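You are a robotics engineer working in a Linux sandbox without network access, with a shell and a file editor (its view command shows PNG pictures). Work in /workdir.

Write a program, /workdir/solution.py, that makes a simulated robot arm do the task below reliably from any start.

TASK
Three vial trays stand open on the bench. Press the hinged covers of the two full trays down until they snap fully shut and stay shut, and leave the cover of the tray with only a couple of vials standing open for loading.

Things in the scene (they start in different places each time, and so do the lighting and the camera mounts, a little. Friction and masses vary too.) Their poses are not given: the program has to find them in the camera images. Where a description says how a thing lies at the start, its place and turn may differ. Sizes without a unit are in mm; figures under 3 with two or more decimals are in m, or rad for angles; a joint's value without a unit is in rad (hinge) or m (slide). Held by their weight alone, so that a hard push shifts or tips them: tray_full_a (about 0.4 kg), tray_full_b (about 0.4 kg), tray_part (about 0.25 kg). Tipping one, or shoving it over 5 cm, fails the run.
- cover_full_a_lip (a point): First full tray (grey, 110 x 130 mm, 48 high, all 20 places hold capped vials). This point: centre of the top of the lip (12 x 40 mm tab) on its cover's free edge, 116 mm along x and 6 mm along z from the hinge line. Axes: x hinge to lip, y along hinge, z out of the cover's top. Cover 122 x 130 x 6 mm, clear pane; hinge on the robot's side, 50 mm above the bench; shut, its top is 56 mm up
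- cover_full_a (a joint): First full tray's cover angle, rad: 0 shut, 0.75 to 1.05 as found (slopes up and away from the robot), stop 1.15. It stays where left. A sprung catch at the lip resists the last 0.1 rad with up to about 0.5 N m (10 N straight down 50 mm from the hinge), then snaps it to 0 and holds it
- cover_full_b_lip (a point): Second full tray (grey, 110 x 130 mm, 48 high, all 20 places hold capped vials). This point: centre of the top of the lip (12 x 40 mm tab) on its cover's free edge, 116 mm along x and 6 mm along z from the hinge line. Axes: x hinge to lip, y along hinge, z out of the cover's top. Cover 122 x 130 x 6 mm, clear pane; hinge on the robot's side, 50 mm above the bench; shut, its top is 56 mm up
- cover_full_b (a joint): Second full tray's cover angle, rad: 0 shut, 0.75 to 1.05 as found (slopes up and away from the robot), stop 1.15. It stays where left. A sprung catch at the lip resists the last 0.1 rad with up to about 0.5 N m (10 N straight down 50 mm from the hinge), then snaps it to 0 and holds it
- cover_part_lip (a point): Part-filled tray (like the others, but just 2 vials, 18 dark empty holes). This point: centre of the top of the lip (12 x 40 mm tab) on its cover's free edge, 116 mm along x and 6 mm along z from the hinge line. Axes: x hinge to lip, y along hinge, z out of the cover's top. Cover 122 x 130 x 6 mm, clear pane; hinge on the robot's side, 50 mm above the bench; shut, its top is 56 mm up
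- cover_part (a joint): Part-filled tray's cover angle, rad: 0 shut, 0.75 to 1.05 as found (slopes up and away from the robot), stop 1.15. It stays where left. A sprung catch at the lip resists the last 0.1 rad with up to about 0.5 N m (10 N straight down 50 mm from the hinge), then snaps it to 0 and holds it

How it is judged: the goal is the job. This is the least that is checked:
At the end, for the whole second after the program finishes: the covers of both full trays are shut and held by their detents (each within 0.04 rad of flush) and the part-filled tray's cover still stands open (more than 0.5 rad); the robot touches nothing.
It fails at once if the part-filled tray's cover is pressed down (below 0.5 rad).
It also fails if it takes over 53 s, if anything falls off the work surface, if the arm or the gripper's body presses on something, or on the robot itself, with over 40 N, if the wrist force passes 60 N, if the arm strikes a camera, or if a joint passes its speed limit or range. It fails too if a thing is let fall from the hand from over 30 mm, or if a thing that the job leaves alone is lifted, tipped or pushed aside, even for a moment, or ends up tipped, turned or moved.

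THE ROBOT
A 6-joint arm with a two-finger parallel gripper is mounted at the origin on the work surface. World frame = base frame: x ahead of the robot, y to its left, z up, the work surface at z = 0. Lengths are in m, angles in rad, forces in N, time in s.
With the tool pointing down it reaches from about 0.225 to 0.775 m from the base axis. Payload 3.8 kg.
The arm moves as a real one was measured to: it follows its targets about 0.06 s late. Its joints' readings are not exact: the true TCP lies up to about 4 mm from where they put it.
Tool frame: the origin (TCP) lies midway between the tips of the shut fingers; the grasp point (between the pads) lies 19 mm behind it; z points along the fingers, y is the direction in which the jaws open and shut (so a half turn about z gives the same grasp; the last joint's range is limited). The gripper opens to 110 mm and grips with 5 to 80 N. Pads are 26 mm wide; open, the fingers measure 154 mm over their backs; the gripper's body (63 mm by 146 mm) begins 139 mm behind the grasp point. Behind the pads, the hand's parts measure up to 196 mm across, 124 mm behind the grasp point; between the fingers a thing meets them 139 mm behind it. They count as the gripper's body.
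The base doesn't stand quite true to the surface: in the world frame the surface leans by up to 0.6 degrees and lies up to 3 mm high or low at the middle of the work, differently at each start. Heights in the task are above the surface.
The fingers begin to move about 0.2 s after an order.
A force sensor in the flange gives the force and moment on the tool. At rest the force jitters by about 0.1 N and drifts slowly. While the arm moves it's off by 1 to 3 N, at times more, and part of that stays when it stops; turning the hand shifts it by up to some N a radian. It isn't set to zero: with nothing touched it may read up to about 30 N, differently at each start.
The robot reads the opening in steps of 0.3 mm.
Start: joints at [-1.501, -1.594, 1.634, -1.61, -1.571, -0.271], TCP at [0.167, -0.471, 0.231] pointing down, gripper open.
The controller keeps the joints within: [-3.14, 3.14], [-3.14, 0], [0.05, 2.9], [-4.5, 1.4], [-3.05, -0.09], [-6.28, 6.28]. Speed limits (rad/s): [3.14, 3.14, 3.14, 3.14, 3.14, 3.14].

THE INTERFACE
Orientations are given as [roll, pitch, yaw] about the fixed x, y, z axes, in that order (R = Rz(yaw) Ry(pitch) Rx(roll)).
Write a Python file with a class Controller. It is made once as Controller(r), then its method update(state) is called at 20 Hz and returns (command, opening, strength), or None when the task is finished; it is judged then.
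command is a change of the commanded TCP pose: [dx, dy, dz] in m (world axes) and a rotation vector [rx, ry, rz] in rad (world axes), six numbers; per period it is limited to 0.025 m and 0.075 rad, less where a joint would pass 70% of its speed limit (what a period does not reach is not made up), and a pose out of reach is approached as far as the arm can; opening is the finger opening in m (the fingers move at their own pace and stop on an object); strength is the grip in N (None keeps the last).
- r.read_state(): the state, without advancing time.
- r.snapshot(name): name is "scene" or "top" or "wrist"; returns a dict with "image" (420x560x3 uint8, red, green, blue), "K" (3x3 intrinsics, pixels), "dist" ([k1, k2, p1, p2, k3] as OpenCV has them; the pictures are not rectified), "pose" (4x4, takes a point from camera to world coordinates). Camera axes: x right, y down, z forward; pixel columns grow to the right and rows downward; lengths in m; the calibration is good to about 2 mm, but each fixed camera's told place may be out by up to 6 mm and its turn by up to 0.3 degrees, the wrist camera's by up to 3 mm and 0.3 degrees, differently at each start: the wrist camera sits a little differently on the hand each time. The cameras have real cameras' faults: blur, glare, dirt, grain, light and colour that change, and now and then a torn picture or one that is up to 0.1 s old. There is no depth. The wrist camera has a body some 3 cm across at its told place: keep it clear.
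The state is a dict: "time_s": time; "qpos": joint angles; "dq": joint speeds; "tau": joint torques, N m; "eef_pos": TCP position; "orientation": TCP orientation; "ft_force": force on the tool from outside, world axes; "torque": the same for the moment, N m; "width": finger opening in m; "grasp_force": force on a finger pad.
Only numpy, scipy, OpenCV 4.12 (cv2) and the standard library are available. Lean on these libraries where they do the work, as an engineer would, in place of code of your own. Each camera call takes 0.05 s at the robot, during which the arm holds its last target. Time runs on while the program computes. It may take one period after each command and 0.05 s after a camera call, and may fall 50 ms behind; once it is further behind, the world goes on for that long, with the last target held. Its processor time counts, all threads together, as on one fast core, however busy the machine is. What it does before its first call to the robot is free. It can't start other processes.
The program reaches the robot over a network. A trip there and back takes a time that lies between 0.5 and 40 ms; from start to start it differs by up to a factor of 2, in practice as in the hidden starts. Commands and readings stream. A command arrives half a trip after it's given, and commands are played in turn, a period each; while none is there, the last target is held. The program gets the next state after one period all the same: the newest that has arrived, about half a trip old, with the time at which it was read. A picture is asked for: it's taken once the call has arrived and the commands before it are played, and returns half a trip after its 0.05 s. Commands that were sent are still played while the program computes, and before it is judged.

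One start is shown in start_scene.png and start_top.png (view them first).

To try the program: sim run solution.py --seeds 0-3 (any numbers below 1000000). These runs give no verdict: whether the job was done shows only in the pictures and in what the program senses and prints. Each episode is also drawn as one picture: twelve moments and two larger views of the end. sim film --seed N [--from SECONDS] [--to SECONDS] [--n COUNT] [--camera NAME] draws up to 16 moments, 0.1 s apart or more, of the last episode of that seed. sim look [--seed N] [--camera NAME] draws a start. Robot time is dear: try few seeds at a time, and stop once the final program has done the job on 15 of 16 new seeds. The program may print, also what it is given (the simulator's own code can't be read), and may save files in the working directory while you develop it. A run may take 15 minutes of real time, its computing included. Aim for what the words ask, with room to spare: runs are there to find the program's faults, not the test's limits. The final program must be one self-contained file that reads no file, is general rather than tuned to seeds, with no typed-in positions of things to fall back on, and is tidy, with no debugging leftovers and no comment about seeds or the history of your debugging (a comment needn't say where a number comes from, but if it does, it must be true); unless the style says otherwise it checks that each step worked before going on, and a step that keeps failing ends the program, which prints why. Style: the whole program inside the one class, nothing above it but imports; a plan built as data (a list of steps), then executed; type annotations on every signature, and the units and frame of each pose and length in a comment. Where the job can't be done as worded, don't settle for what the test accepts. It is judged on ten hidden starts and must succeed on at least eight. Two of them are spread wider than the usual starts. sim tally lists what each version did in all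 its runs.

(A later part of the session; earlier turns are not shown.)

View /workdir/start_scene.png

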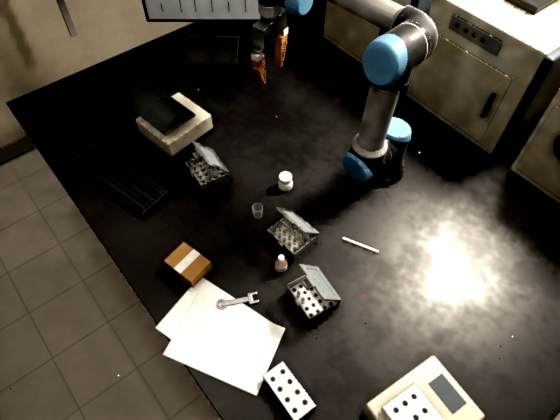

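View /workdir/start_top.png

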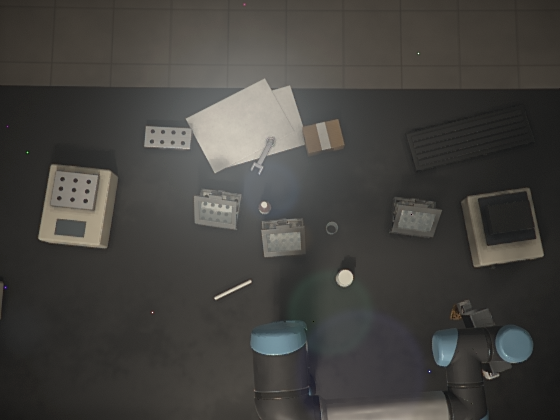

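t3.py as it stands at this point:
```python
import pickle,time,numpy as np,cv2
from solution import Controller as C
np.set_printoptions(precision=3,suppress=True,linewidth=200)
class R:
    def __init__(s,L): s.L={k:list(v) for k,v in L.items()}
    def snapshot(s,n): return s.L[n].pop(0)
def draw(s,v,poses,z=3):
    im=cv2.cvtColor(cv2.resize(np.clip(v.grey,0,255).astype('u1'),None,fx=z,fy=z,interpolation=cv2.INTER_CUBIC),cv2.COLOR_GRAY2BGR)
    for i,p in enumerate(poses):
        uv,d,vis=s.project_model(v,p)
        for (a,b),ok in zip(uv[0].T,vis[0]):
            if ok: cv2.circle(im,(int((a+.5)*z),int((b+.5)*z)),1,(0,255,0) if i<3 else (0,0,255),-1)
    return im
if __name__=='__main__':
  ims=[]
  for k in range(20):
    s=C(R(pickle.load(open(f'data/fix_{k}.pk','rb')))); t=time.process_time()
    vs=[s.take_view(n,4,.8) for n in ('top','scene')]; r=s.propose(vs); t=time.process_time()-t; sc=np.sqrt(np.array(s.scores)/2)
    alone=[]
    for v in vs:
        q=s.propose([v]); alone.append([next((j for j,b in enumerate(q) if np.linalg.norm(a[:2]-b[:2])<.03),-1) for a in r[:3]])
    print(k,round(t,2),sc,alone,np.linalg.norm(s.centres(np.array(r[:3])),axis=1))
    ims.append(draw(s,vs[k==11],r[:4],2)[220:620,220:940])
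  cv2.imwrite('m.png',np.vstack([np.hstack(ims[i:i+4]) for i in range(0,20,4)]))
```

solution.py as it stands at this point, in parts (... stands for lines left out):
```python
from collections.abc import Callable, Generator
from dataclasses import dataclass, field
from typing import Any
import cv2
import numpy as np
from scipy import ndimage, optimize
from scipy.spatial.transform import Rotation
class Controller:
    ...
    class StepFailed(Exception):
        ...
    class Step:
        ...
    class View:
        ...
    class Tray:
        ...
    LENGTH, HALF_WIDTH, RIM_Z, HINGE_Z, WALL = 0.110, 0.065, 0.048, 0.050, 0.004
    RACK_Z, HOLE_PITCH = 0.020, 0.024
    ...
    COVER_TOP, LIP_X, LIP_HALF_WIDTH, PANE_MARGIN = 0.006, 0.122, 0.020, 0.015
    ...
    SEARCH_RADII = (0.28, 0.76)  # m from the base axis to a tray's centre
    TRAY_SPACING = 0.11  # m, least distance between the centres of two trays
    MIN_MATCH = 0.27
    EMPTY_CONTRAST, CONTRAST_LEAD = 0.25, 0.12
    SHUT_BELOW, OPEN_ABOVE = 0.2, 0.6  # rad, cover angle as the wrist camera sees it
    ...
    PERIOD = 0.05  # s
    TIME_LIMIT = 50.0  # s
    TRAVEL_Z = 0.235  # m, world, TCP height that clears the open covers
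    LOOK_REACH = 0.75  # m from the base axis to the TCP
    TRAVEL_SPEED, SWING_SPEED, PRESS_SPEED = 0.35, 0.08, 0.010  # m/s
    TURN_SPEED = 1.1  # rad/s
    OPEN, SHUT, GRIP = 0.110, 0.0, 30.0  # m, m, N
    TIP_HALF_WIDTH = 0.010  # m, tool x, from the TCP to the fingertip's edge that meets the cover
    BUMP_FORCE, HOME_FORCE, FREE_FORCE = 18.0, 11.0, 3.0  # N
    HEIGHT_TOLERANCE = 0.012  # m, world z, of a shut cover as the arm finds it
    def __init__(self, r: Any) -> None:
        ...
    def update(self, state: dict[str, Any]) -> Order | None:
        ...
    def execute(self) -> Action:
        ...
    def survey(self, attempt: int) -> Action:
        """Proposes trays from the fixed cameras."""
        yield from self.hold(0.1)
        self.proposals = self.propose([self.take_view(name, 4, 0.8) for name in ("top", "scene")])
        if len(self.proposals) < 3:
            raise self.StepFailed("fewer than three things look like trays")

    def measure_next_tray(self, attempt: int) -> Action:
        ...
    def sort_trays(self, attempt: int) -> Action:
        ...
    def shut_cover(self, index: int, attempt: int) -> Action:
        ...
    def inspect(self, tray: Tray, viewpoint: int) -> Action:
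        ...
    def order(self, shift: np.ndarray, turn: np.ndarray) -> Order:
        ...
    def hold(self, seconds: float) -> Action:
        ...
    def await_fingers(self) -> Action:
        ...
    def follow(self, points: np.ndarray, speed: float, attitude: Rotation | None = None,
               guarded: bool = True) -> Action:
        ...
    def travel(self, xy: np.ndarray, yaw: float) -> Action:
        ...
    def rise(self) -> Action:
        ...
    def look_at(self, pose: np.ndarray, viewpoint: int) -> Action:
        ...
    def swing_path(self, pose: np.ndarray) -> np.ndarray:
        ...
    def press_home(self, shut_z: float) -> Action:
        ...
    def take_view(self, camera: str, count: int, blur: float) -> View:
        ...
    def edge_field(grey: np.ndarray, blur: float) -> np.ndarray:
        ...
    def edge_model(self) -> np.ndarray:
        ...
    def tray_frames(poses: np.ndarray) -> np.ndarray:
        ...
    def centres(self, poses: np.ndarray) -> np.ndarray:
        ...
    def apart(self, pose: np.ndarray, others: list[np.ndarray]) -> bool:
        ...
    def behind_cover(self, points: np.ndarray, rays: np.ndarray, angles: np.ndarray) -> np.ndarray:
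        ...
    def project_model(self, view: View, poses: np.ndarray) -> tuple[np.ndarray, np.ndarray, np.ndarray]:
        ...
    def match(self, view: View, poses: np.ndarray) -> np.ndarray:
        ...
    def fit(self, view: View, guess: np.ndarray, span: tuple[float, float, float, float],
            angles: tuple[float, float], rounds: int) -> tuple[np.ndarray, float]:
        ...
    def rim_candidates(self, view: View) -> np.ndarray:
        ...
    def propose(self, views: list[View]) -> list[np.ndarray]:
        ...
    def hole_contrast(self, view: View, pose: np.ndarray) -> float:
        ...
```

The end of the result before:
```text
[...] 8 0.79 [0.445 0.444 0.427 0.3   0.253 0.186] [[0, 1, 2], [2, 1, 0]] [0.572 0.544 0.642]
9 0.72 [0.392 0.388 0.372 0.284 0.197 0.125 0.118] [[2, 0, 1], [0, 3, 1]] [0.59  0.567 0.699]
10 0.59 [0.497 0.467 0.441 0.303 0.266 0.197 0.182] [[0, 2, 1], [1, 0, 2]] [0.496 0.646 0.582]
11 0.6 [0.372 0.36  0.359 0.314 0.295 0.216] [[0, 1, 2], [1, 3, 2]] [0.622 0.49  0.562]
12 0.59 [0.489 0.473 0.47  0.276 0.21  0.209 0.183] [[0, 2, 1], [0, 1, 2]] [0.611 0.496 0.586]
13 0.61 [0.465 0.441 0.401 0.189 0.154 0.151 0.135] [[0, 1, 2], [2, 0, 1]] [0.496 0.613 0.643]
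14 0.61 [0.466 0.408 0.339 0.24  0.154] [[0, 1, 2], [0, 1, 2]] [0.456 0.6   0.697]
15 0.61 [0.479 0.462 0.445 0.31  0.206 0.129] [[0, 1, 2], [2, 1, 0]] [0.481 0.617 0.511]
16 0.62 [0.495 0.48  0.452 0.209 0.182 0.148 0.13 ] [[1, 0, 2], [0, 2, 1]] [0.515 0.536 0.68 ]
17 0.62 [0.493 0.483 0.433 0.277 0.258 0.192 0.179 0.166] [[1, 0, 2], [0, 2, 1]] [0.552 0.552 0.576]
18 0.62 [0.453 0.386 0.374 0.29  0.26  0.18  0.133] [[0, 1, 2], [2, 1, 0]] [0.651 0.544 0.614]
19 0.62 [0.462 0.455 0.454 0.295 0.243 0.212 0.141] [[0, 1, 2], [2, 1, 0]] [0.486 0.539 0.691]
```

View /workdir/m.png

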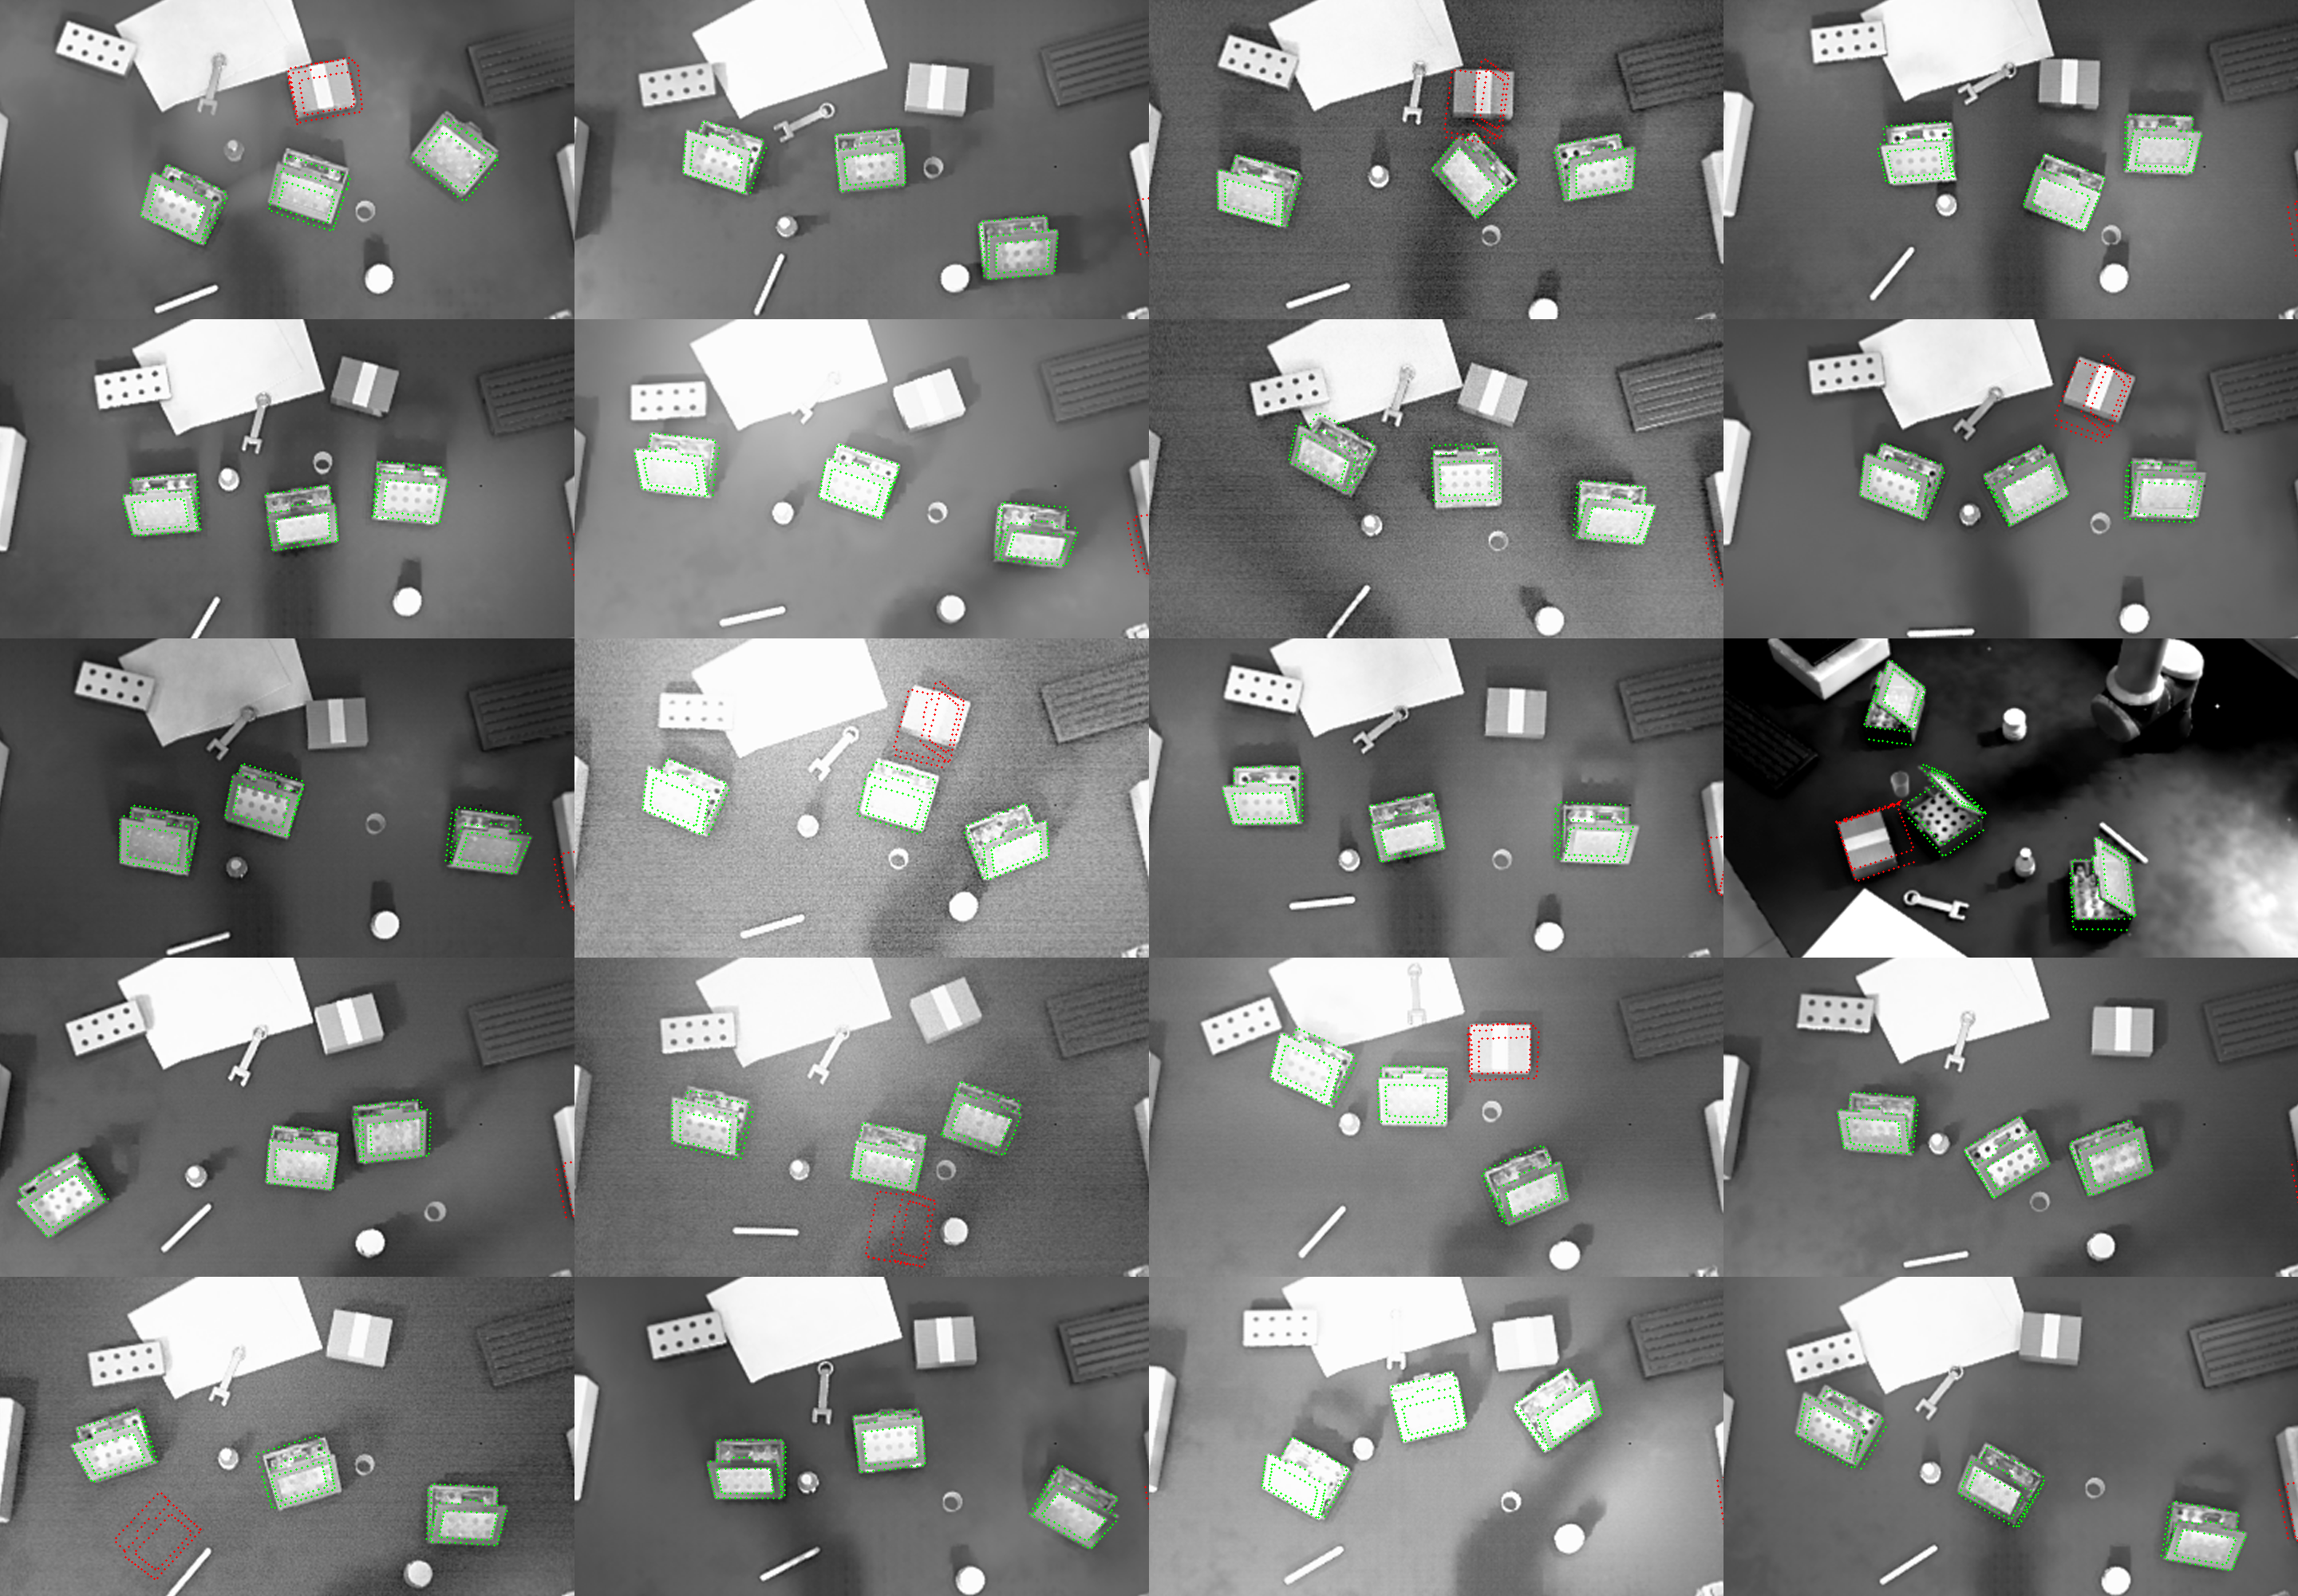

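```bash
cd /workdir; python3 - <<'E'
s=open('solution.py').read()
s=s.replace('''        if len(self.proposals) < 3:
            raise self.StepFailed("fewer than three things look like trays")
''','''        if len(self.proposals) < 3:
            raise self.StepFailed("fewer than three things look like trays")
        self.proposals[:3] = sorted(self.proposals[:3], key=lambda pose: pose[1])
''')
open('solution.py','w').write(s)
E
cat > wrap.txt <<'E'


Base = Controller
import pickle, zlib
class Controller(Base):
    def __init__(s, r):
        np.set_printoptions(precision=3, suppress=True, linewidth=200)
        s.log = dict(st=[], views=[], fits=[]); super().__init__(r)
    def take_view(s, c, n, b):
        v = super().take_view(c, n, b); s.log['views'].append((c, v.grey.astype('f2'), v.projection, v.eye)); return v
    def fit(s, v, g, sp, an, r):
        p, m = super().fit(v, g, sp, an, r)
        if r > 30:
            print('fit t=%.1f' % s.state['time_s'], p, round(m, 3), 'd', (p - g)[:3]); s.log['fits'].append((len(s.log['views']) - 1, g, p, m))
        return p, m
    def hole_contrast(s, v, p):
        h = super().hole_contrast(v, p); print('   holes %.3f' % h); return h
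    def press_home(s, z):
        i = len(s.log['st']); yield from super().press_home(z)
        a = np.array(s.log['st'][i:]); print('press zmin %.4f Fpeak %.1f Fend %.1f' % (a[:, 3].min(), a[:, 6].max() - a[0, 6], a[-1, 6] - a[0, 6]))
    def update(s, st):
        s.log['st'].append([st['time_s'], *st['eef_pos'], *st['ft_force'], st['width']])
        o = super().update(st)
        if o is None:
            h = zlib.crc32(s.log['views'][0][2].tobytes()); print('ID', h); pickle.dump(s.log, open(f'data/r_{h}.pk', 'wb'))
        return o
E
cat > go.sh <<'E'
cat solution.py wrap.txt > dev.py; sim run dev.py --seeds $1 > o.txt; grep -v ' ID \|printed:' o.txt
awk '/^seed [0-9]+:/{s=$2;sub(":","",s)} / ID /{print "mv data/r_"$2".pk data/run_"s".pk"}' o.txt | sh
E
sh go.sh 1; python3 -c "
import pickle,numpy as np
np.set_printoptions(precision=4,suppress=True,linewidth=200,threshold=100000)
a=np.array(pickle.load(open('data/run_1.pk','rb'))['st']); a[:,4:7]-=a[0,4:7]; print(a[a[:,3]<0.15][:120])"
```

```text
seed 1: ran (29.17 s, 0.61 s of it while the program computed)
  peaks (forces smoothed over 0.04 s; joint_speed as a share of its limit): {'wrist_N': 14.74, 'joint_speed': 0.34}
    fit t=3.3 [ 0.342 -0.3    0.057  0.842  0.004] 0.503 d [ 0.004 -0.012  0.001]
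       holes -0.010
    fit t=5.3 [ 0.525 -0.016  0.079  0.979  0.001] 0.532 d [-0.005 -0.002 -0.014]
       holes 0.070
    fit t=7.2 [ 0.541  0.3   -0.339  0.876 -0.001] 0.462 d [ 0.007 -0.009 -0.   ]
       holes 0.369
    press zmin 0.0502 Fpeak 12.8 Fend -2.3
    fit t=17.2 [ 0.525 -0.014  0.075 -0.04   0.003] 0.454 d [ 0.     0.001 -0.004]
    press zmin 0.0522 Fpeak 12.7 Fend -2.7
    fit t=27.6 [ 0.342 -0.299  0.044  0.097 -0.001] 0.43 d [-0.001  0.001 -0.012]
    Done: both full trays are shut; the part-filled tray was not touched.
seed 1 drawn, picture: /workdir/pics/film_23_1.png
1 run
[[ 9.7667  0.5449 -0.0139  0.1486  0.8527  4.4578  0.2694  0.0003]
 [ 9.8167  0.5449 -0.0139  0.1459  1.5595  4.4559 -0.1667  0.0003]
 [ 9.8667  0.5449 -0.0139  0.1447  1.345   4.2423 -0.7287  0.0003]
 [ 9.9167  0.5449 -0.0139  0.1445  0.7348  4.432  -0.3794  0.0003]
 [ 9.9667  0.545  -0.014   0.1446  0.8136  4.3094 -0.4649  0.0003]
 [10.0167  0.5451 -0.014   0.1446  0.8738  4.5397 -0.4728  0.0003]
 [10.0667  0.5451 -0.014   0.1447  0.9185  4.4612 -0.2996  0.0003]
 [10.1167  0.5452 -0.0139  0.1446  0.7655  4.2278 -0.0935  0.0003]
 [10.1667  0.5456 -0.0139  0.1444  0.9798  4.4173  0.7754  0.0003]
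 [10.2167  0.5463 -0.0139  0.1441  1.5927  3.8217  0.0991  0.0003]
 [10.2667  0.5474 -0.0138  0.1436  1.4283  3.9271  0.4307  0.0003]
 [10.3167  0.5487 -0.0137  0.1429  1.4231  4.0539  0.3941  0.0003]
 [10.3667  0.5503 -0.0136  0.142   1.3402  4.1923  0.6265  0.0003]
 [10.4167  0.5522 -0.0135  0.1409  0.8896  4.5752  0.225   0.0003]
 [10.4667  0.5543 -0.0133  0.1397  1.4647  4.7563  0.5398  0.0003]
 [10.5167  0.5566 -0.0131  0.1383  1.4679  4.0843  0.0772  0.0003]
 [10.5667  0.5591 -0.0129  0.1366  0.9256  4.7239 -0.4879  0.0003]
 [10.6167  0.5617 -0.0127  0.1347  2.0002  4.3076 -0.3182  0.0003]
 [10.6667  0.5644 -0.0125  0.1326  0.4383  4.5927  0.8699  0.0003]
 [10.7167  0.567  -0.0123  0.1303  0.172   3.8873  2.2691  0.0003]
 [10.7667  0.5698 -0.0121  0.1279 -0.1224  4.8237  1.6093  0.0003]
 [10.8167  0.5725 -0.0119  0.1252  0.2073  5.5834  1.8091  0.0003]
 [10.8667  0.5752 -0.0117  0.1224  0.0815  4.7946  2.3379  0.0003]
 [10.9167  0.5778 -0.0115  0.1194  1.0935  5.0968  2.0461  0.0003]
 [10.9667  0.5802 -0.0113  0.1163  1.0333  5.1063  3.229   0.0003]
 [11.0167  0.5825 -0.0111  0.1131  1.0418  4.6255  2.1888  0.0003]
 [11.0667  0.5846 -0.0109  0.1098  0.4895  4.6995  2.5607  0.0003]
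 [11.1167  0.5866 -0.0108  0.1066  1.4597  4.4381  1.9838  0.0003]
 [11.1667  0.5881 -0.0107  0.1033  0.5648  4.0728  1.8402  0.0003]
 [11.2167  0.5897 -0.0105  0.1001  0.6237  4.5639  1.9563  0.0003]
 [11.2667  0.5911 -0.0104  0.0971  1.6739  4.4342  1.7823  0.0003]
 [11.3167  0.5923 -0.0103  0.0944  1.7857  6.1725  2.6718  0.0003]
 [11.3667  0.5933 -0.0103  0.0917  2.4793  4.9692  2.8511  0.0003]
 [11.4167  0.5941 -0.0102  0.0892  2.1953  4.6369  1.5878  0.0003]
 [11.4667  0.5948 -0.0101  0.0869  2.5751  4.2211  1.8336  0.0003]
 [11.5167  0.5953 -0.0101  0.085   2.2472  4.054   1.9867  0.0003]
 [11.5667  0.5957 -0.0101  0.0834  1.9143  4.5191  1.5768  0.0003]
 [11.6167  0.596  -0.01    0.082   1.0734  4.4771  1.5294  0.0003]
 [11.6667  0.5962 -0.01    0.0811  1.4763  3.7095  1.5164  0.0003]
 [11.7167  0.5963 -0.01    0.0804  1.8173  3.8891  1.6975  0.0003]
 [11.7667  0.5964 -0.01    0.0801  1.9584  4.5639  1.5815  0.0003]
 [11.8167  0.5964 -0.01    0.0801  1.6724  4.3471  1.5381  0.0003]
 [11.8667  0.5965 -0.01    0.0801  1.5845  4.3584  1.5326  0.0003]
 [11.9167  0.5965 -0.01    0.0802  1.4015  4.3999  1.519   0.0003]
 [11.9667  0.5965 -0.01    0.0801  1.7872  4.0761  1.8443  0.0003]
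 [12.0167  0.5965 -0.01    0.0799  2.3639  3.9793  1.7635  0.0003]
 [12.0667  0.5965 -0.01    0.0793  1.9947  3.923   1.9958  0.0003]
 [12.1167  0.5965 -0.01    0.0788  2.0251  4.383   2.0263  0.0003]
 [12.1667  0.5965 -0.01    0.0783  2.0109  4.4668  1.7671  0.0003]
 [12.2167  0.5965 -0.01    0.0778  2.2624  4.652   2.3845  0.0003]
 [12.2667  0.5965 -0.01    0.0773  1.8879  4.7334  2.0818  0.0003]
 [12.3167  0.5965 -0.01    0.0768  1.877   4.304   2.4774  0.0003]
 [12.3667  0.5965 -0.01    0.0763  1.6876  4.2941  2.3215  0.0003]
 [12.4167  0.5965 -0.01    0.0758  1.6901  4.1323  3.0146  0.0003]
 [12.4667  0.5965 -0.01    0.0753  1.7519  4.6922  3.309   0.0003]
 [12.5167  0.5965 -0.01    0.0748  1.4973  4.879   3.7087  0.0003]
 [12.5667  0.5965 -0.01    0.0743  1.9668  4.8288  3.319   0.0003]
 [12.6167  0.5965 -0.01    0.0738  2.0458  5.0606  3.363   0.0003]
 [12.6667  0.5965 -0.01    0.0733  1.7991  5.1797  3.5729  0.0003]
 [12.7167  0.5965 -0.01    0.0728  1.398   4.7015  3.3263  0.0003]
 [12.7667  0.5965 -0.01    0.0723  1.1555  4.638   3.2252  0.0003]
 [12.8167  0.5965 -0.01    0.0718  1.9387  4.8859  2.6395  0.0003]
 [12.8667  0.5965 -0.01    0.0713  2.1274  4.9125  2.4266  0.0003]
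 [12.9167  0.5965 -0.01    0.0708  2.3327  4.7989  2.7644  0.0003]
 [12.9667  0.5965 -0.01    0.0703  2.3029  4.9187  2.6284  0.0003]
 [13.0167  0.5965 -0.01    0.0699  2.1408  3.903   2.7387  0.0003]
 [13.0667  0.5965 -0.01    0.0693  2.3388  4.5101  2.7808  0.0003]
 [13.1167  0.5965 -0.01    0.0689  2.3033  4.791   2.6314  0.0003]
 [13.1667  0.5965 -0.01    0.0684  1.9992  4.71    2.9392  0.0003]
 [13.2167  0.5966 -0.01    0.0679  2.3473  4.2349  3.1243  0.0003]
 [13.2667  0.5966 -0.01    0.0674  2.6197  5.2086  2.6301  0.0003]
 [13.3167  0.5966 -0.01    0.0669  2.5572  5.255   2.7841  0.0003]
 [13.3667  0.5966 -0.01    0.0664  2.785   4.8017  3.0183  0.0003]
 [13.4167  0.5966 -0.01    0.0659  2.344   4.4262  2.7714  0.0003]
 [13.4667  0.5966 -0.01    0.0654  2.6676  4.6795  3.1564  0.0003]
 [13.5167  0.5966 -0.01    0.0648  2.5991  5.1461  3.0233  0.0003]
 [13.5667  0.5966 -0.01    0.0644  2.7598  4.642   2.8393  0.0003]
 [13.6167  0.5966 -0.01    0.0639  2.3273  4.6001  2.2619  0.0003]
 [13.6667  0.5966 -0.01    0.0634  3.1207  4.8103  2.4964  0.0003]
 [13.7167  0.5966 -0.01    0.0629  2.1506  4.8188  2.0755  0.0003]
 [13.7667  0.5966 -0.01    0.0624  3.0748  5.0725  1.8874  0.0003]
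 [13.8167  0.5966 -0.01    0.0619  3.2831  4.6794  1.6428  0.0003]
 [13.8667  0.5966 -0.01    0.0614  2.9452  5.3074  1.788   0.0003]
 [13.9167  0.5966 -0.01    0.0609  2.3051  5.2123  1.8747  0.0003]
 [13.9667  0.5966 -0.01    0.0604  2.1918  5.2742  1.9351  0.0003]
 [14.0167  0.5966 -0.01    0.0599  2.8553  4.7545  2.7672  0.0003]
 [14.0667  0.5967 -0.01    0.0595  2.1784  4.9273  5.7937  0.0003]
 [14.1167  0.5968 -0.01    0.0591  2.2465  5.1423  6.3289  0.0003]
 [14.1667  0.5969 -0.01    0.0587  2.4813  5.2895  7.4447  0.0003]
 [14.2167  0.5969 -0.01    0.0583  2.796   5.294   6.9655  0.0003]
 [14.2667  0.5969 -0.01    0.0578  2.7678  5.256   7.1716  0.0003]
 [14.3167  0.597  -0.01    0.0573  2.5392  5.3202  6.7897  0.0003]
 [14.3667  0.597  -0.01    0.0569  2.7662  5.3047  6.5534  0.0003]
 [14.4167  0.597  -0.01    0.0563  3.1586  5.2412  5.7001  0.0003]
 [14.4667  0.597  -0.01    0.0558  3.0233  5.6249  4.9162  0.0003]
 [14.5167  0.597  -0.01    0.0553  2.7624  5.2949  4.3872  0.0003]
 [14.5667  0.5969 -0.01    0.0547  2.7791  5.0993  3.4142  0.0003]
 [14.6167  0.5968 -0.01    0.0541  2.9924  5.2398  2.5437  0.0003]
 [14.6667  0.5967 -0.01    0.0535  2.8143  4.8772  2.1138  0.0003]
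 [14.7167  0.5966 -0.01    0.0529  2.3626  4.6084  1.77    0.0003]
 [14.7667  0.5966 -0.01    0.0524  2.3556  4.8166  3.6975  0.0003]
 [14.8167  0.5966 -0.01    0.052   1.6243  4.6426  5.5507  0.0003]
 [14.8667  0.5967 -0.01    0.0516  0.806   5.1834  7.3524  0.0003]
 [14.9167  0.5967 -0.01    0.0512 -0.0936  5.7752  9.3774  0.0003]
 [14.9667  0.5968 -0.0101  0.0509 -1.0594  5.3463 12.372   0.0003]
 [15.0167  0.5968 -0.0101  0.0505 -1.6009  4.7363 14.1564  0.0003]
 [15.0667  0.5968 -0.0101  0.0502 -1.6868  5.3751 14.5954  0.0003]
 [15.1167  0.5967 -0.01    0.0508 -1.0187  4.5384  9.8989  0.0003]
 [15.1667  0.5966 -0.01    0.0518  1.2177  4.247   2.1259  0.0003]
 [15.2167  0.5964 -0.01    0.0526  1.0968  4.5028 -0.9354  0.0003]
 [15.2667  0.5963 -0.01    0.0536  1.0751  5.2919 -0.1274  0.0003]
 [15.3167  0.5964 -0.01    0.0541  1.4862  4.9803 -0.6656  0.0003]
 [15.3667  0.5964 -0.01    0.0541  1.5181  4.4023 -0.3102  0.0003]
 [15.4167  0.5963 -0.01    0.054   1.5396  4.5745 -0.4356  0.0003]
 [15.4667  0.5963 -0.01    0.054   1.5428  4.5169 -0.4753  0.0003]
 [15.5167  0.5962 -0.01    0.054   1.3823  4.772  -1.3124  0.0003]
 [15.5667  0.5961 -0.0099  0.0551  1.1991  4.7234 -2.8091  0.0003]
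 [15.6167  0.5959 -0.0099  0.0586  0.557   4.258  -2.9133  0.0003]
 [15.6667  0.5958 -0.0099  0.0651  0.8171  5.1239 -2.7666  0.0003]
 [15.7167  0.5959 -0.0099  0.0745  1.1014  5.1938 -3.0406  0.0003]]
```

View /workdir/pics/film_23_1.png

```bash
cd /workdir; cat > show.py <<'E'
import sys,pickle,numpy as np,cv2
from t3 import *
s=C(None); rows=[]
def load(k):
    L=pickle.load(open(f'data/run_{k}.pk','rb'))
    L['V']=[C.View(g.astype('f4'),C.edge_field(g.astype('f4'),1.3 if c=='wrist' else .8),P,e) for c,g,P,e in L['views']]; return L
if __name__=='__main__':
  for k in sys.argv[1:]:
    L=load(k); r=[draw(s,L['V'][i],[p],2)[220:620,300:740] for i,g,p,m in L['fits']][:6]
    for im in r: cv2.putText(im,k,(5,20),0,.7,(0,255,255),2)
    rows.append(r)
  n=max(map(len,rows)); cv2.imwrite('m.png',np.vstack([np.hstack(r+[r[0]*0]*(n-len(r))) for r in rows]))
E
python3 show.py 1
```

View /workdir/m.png

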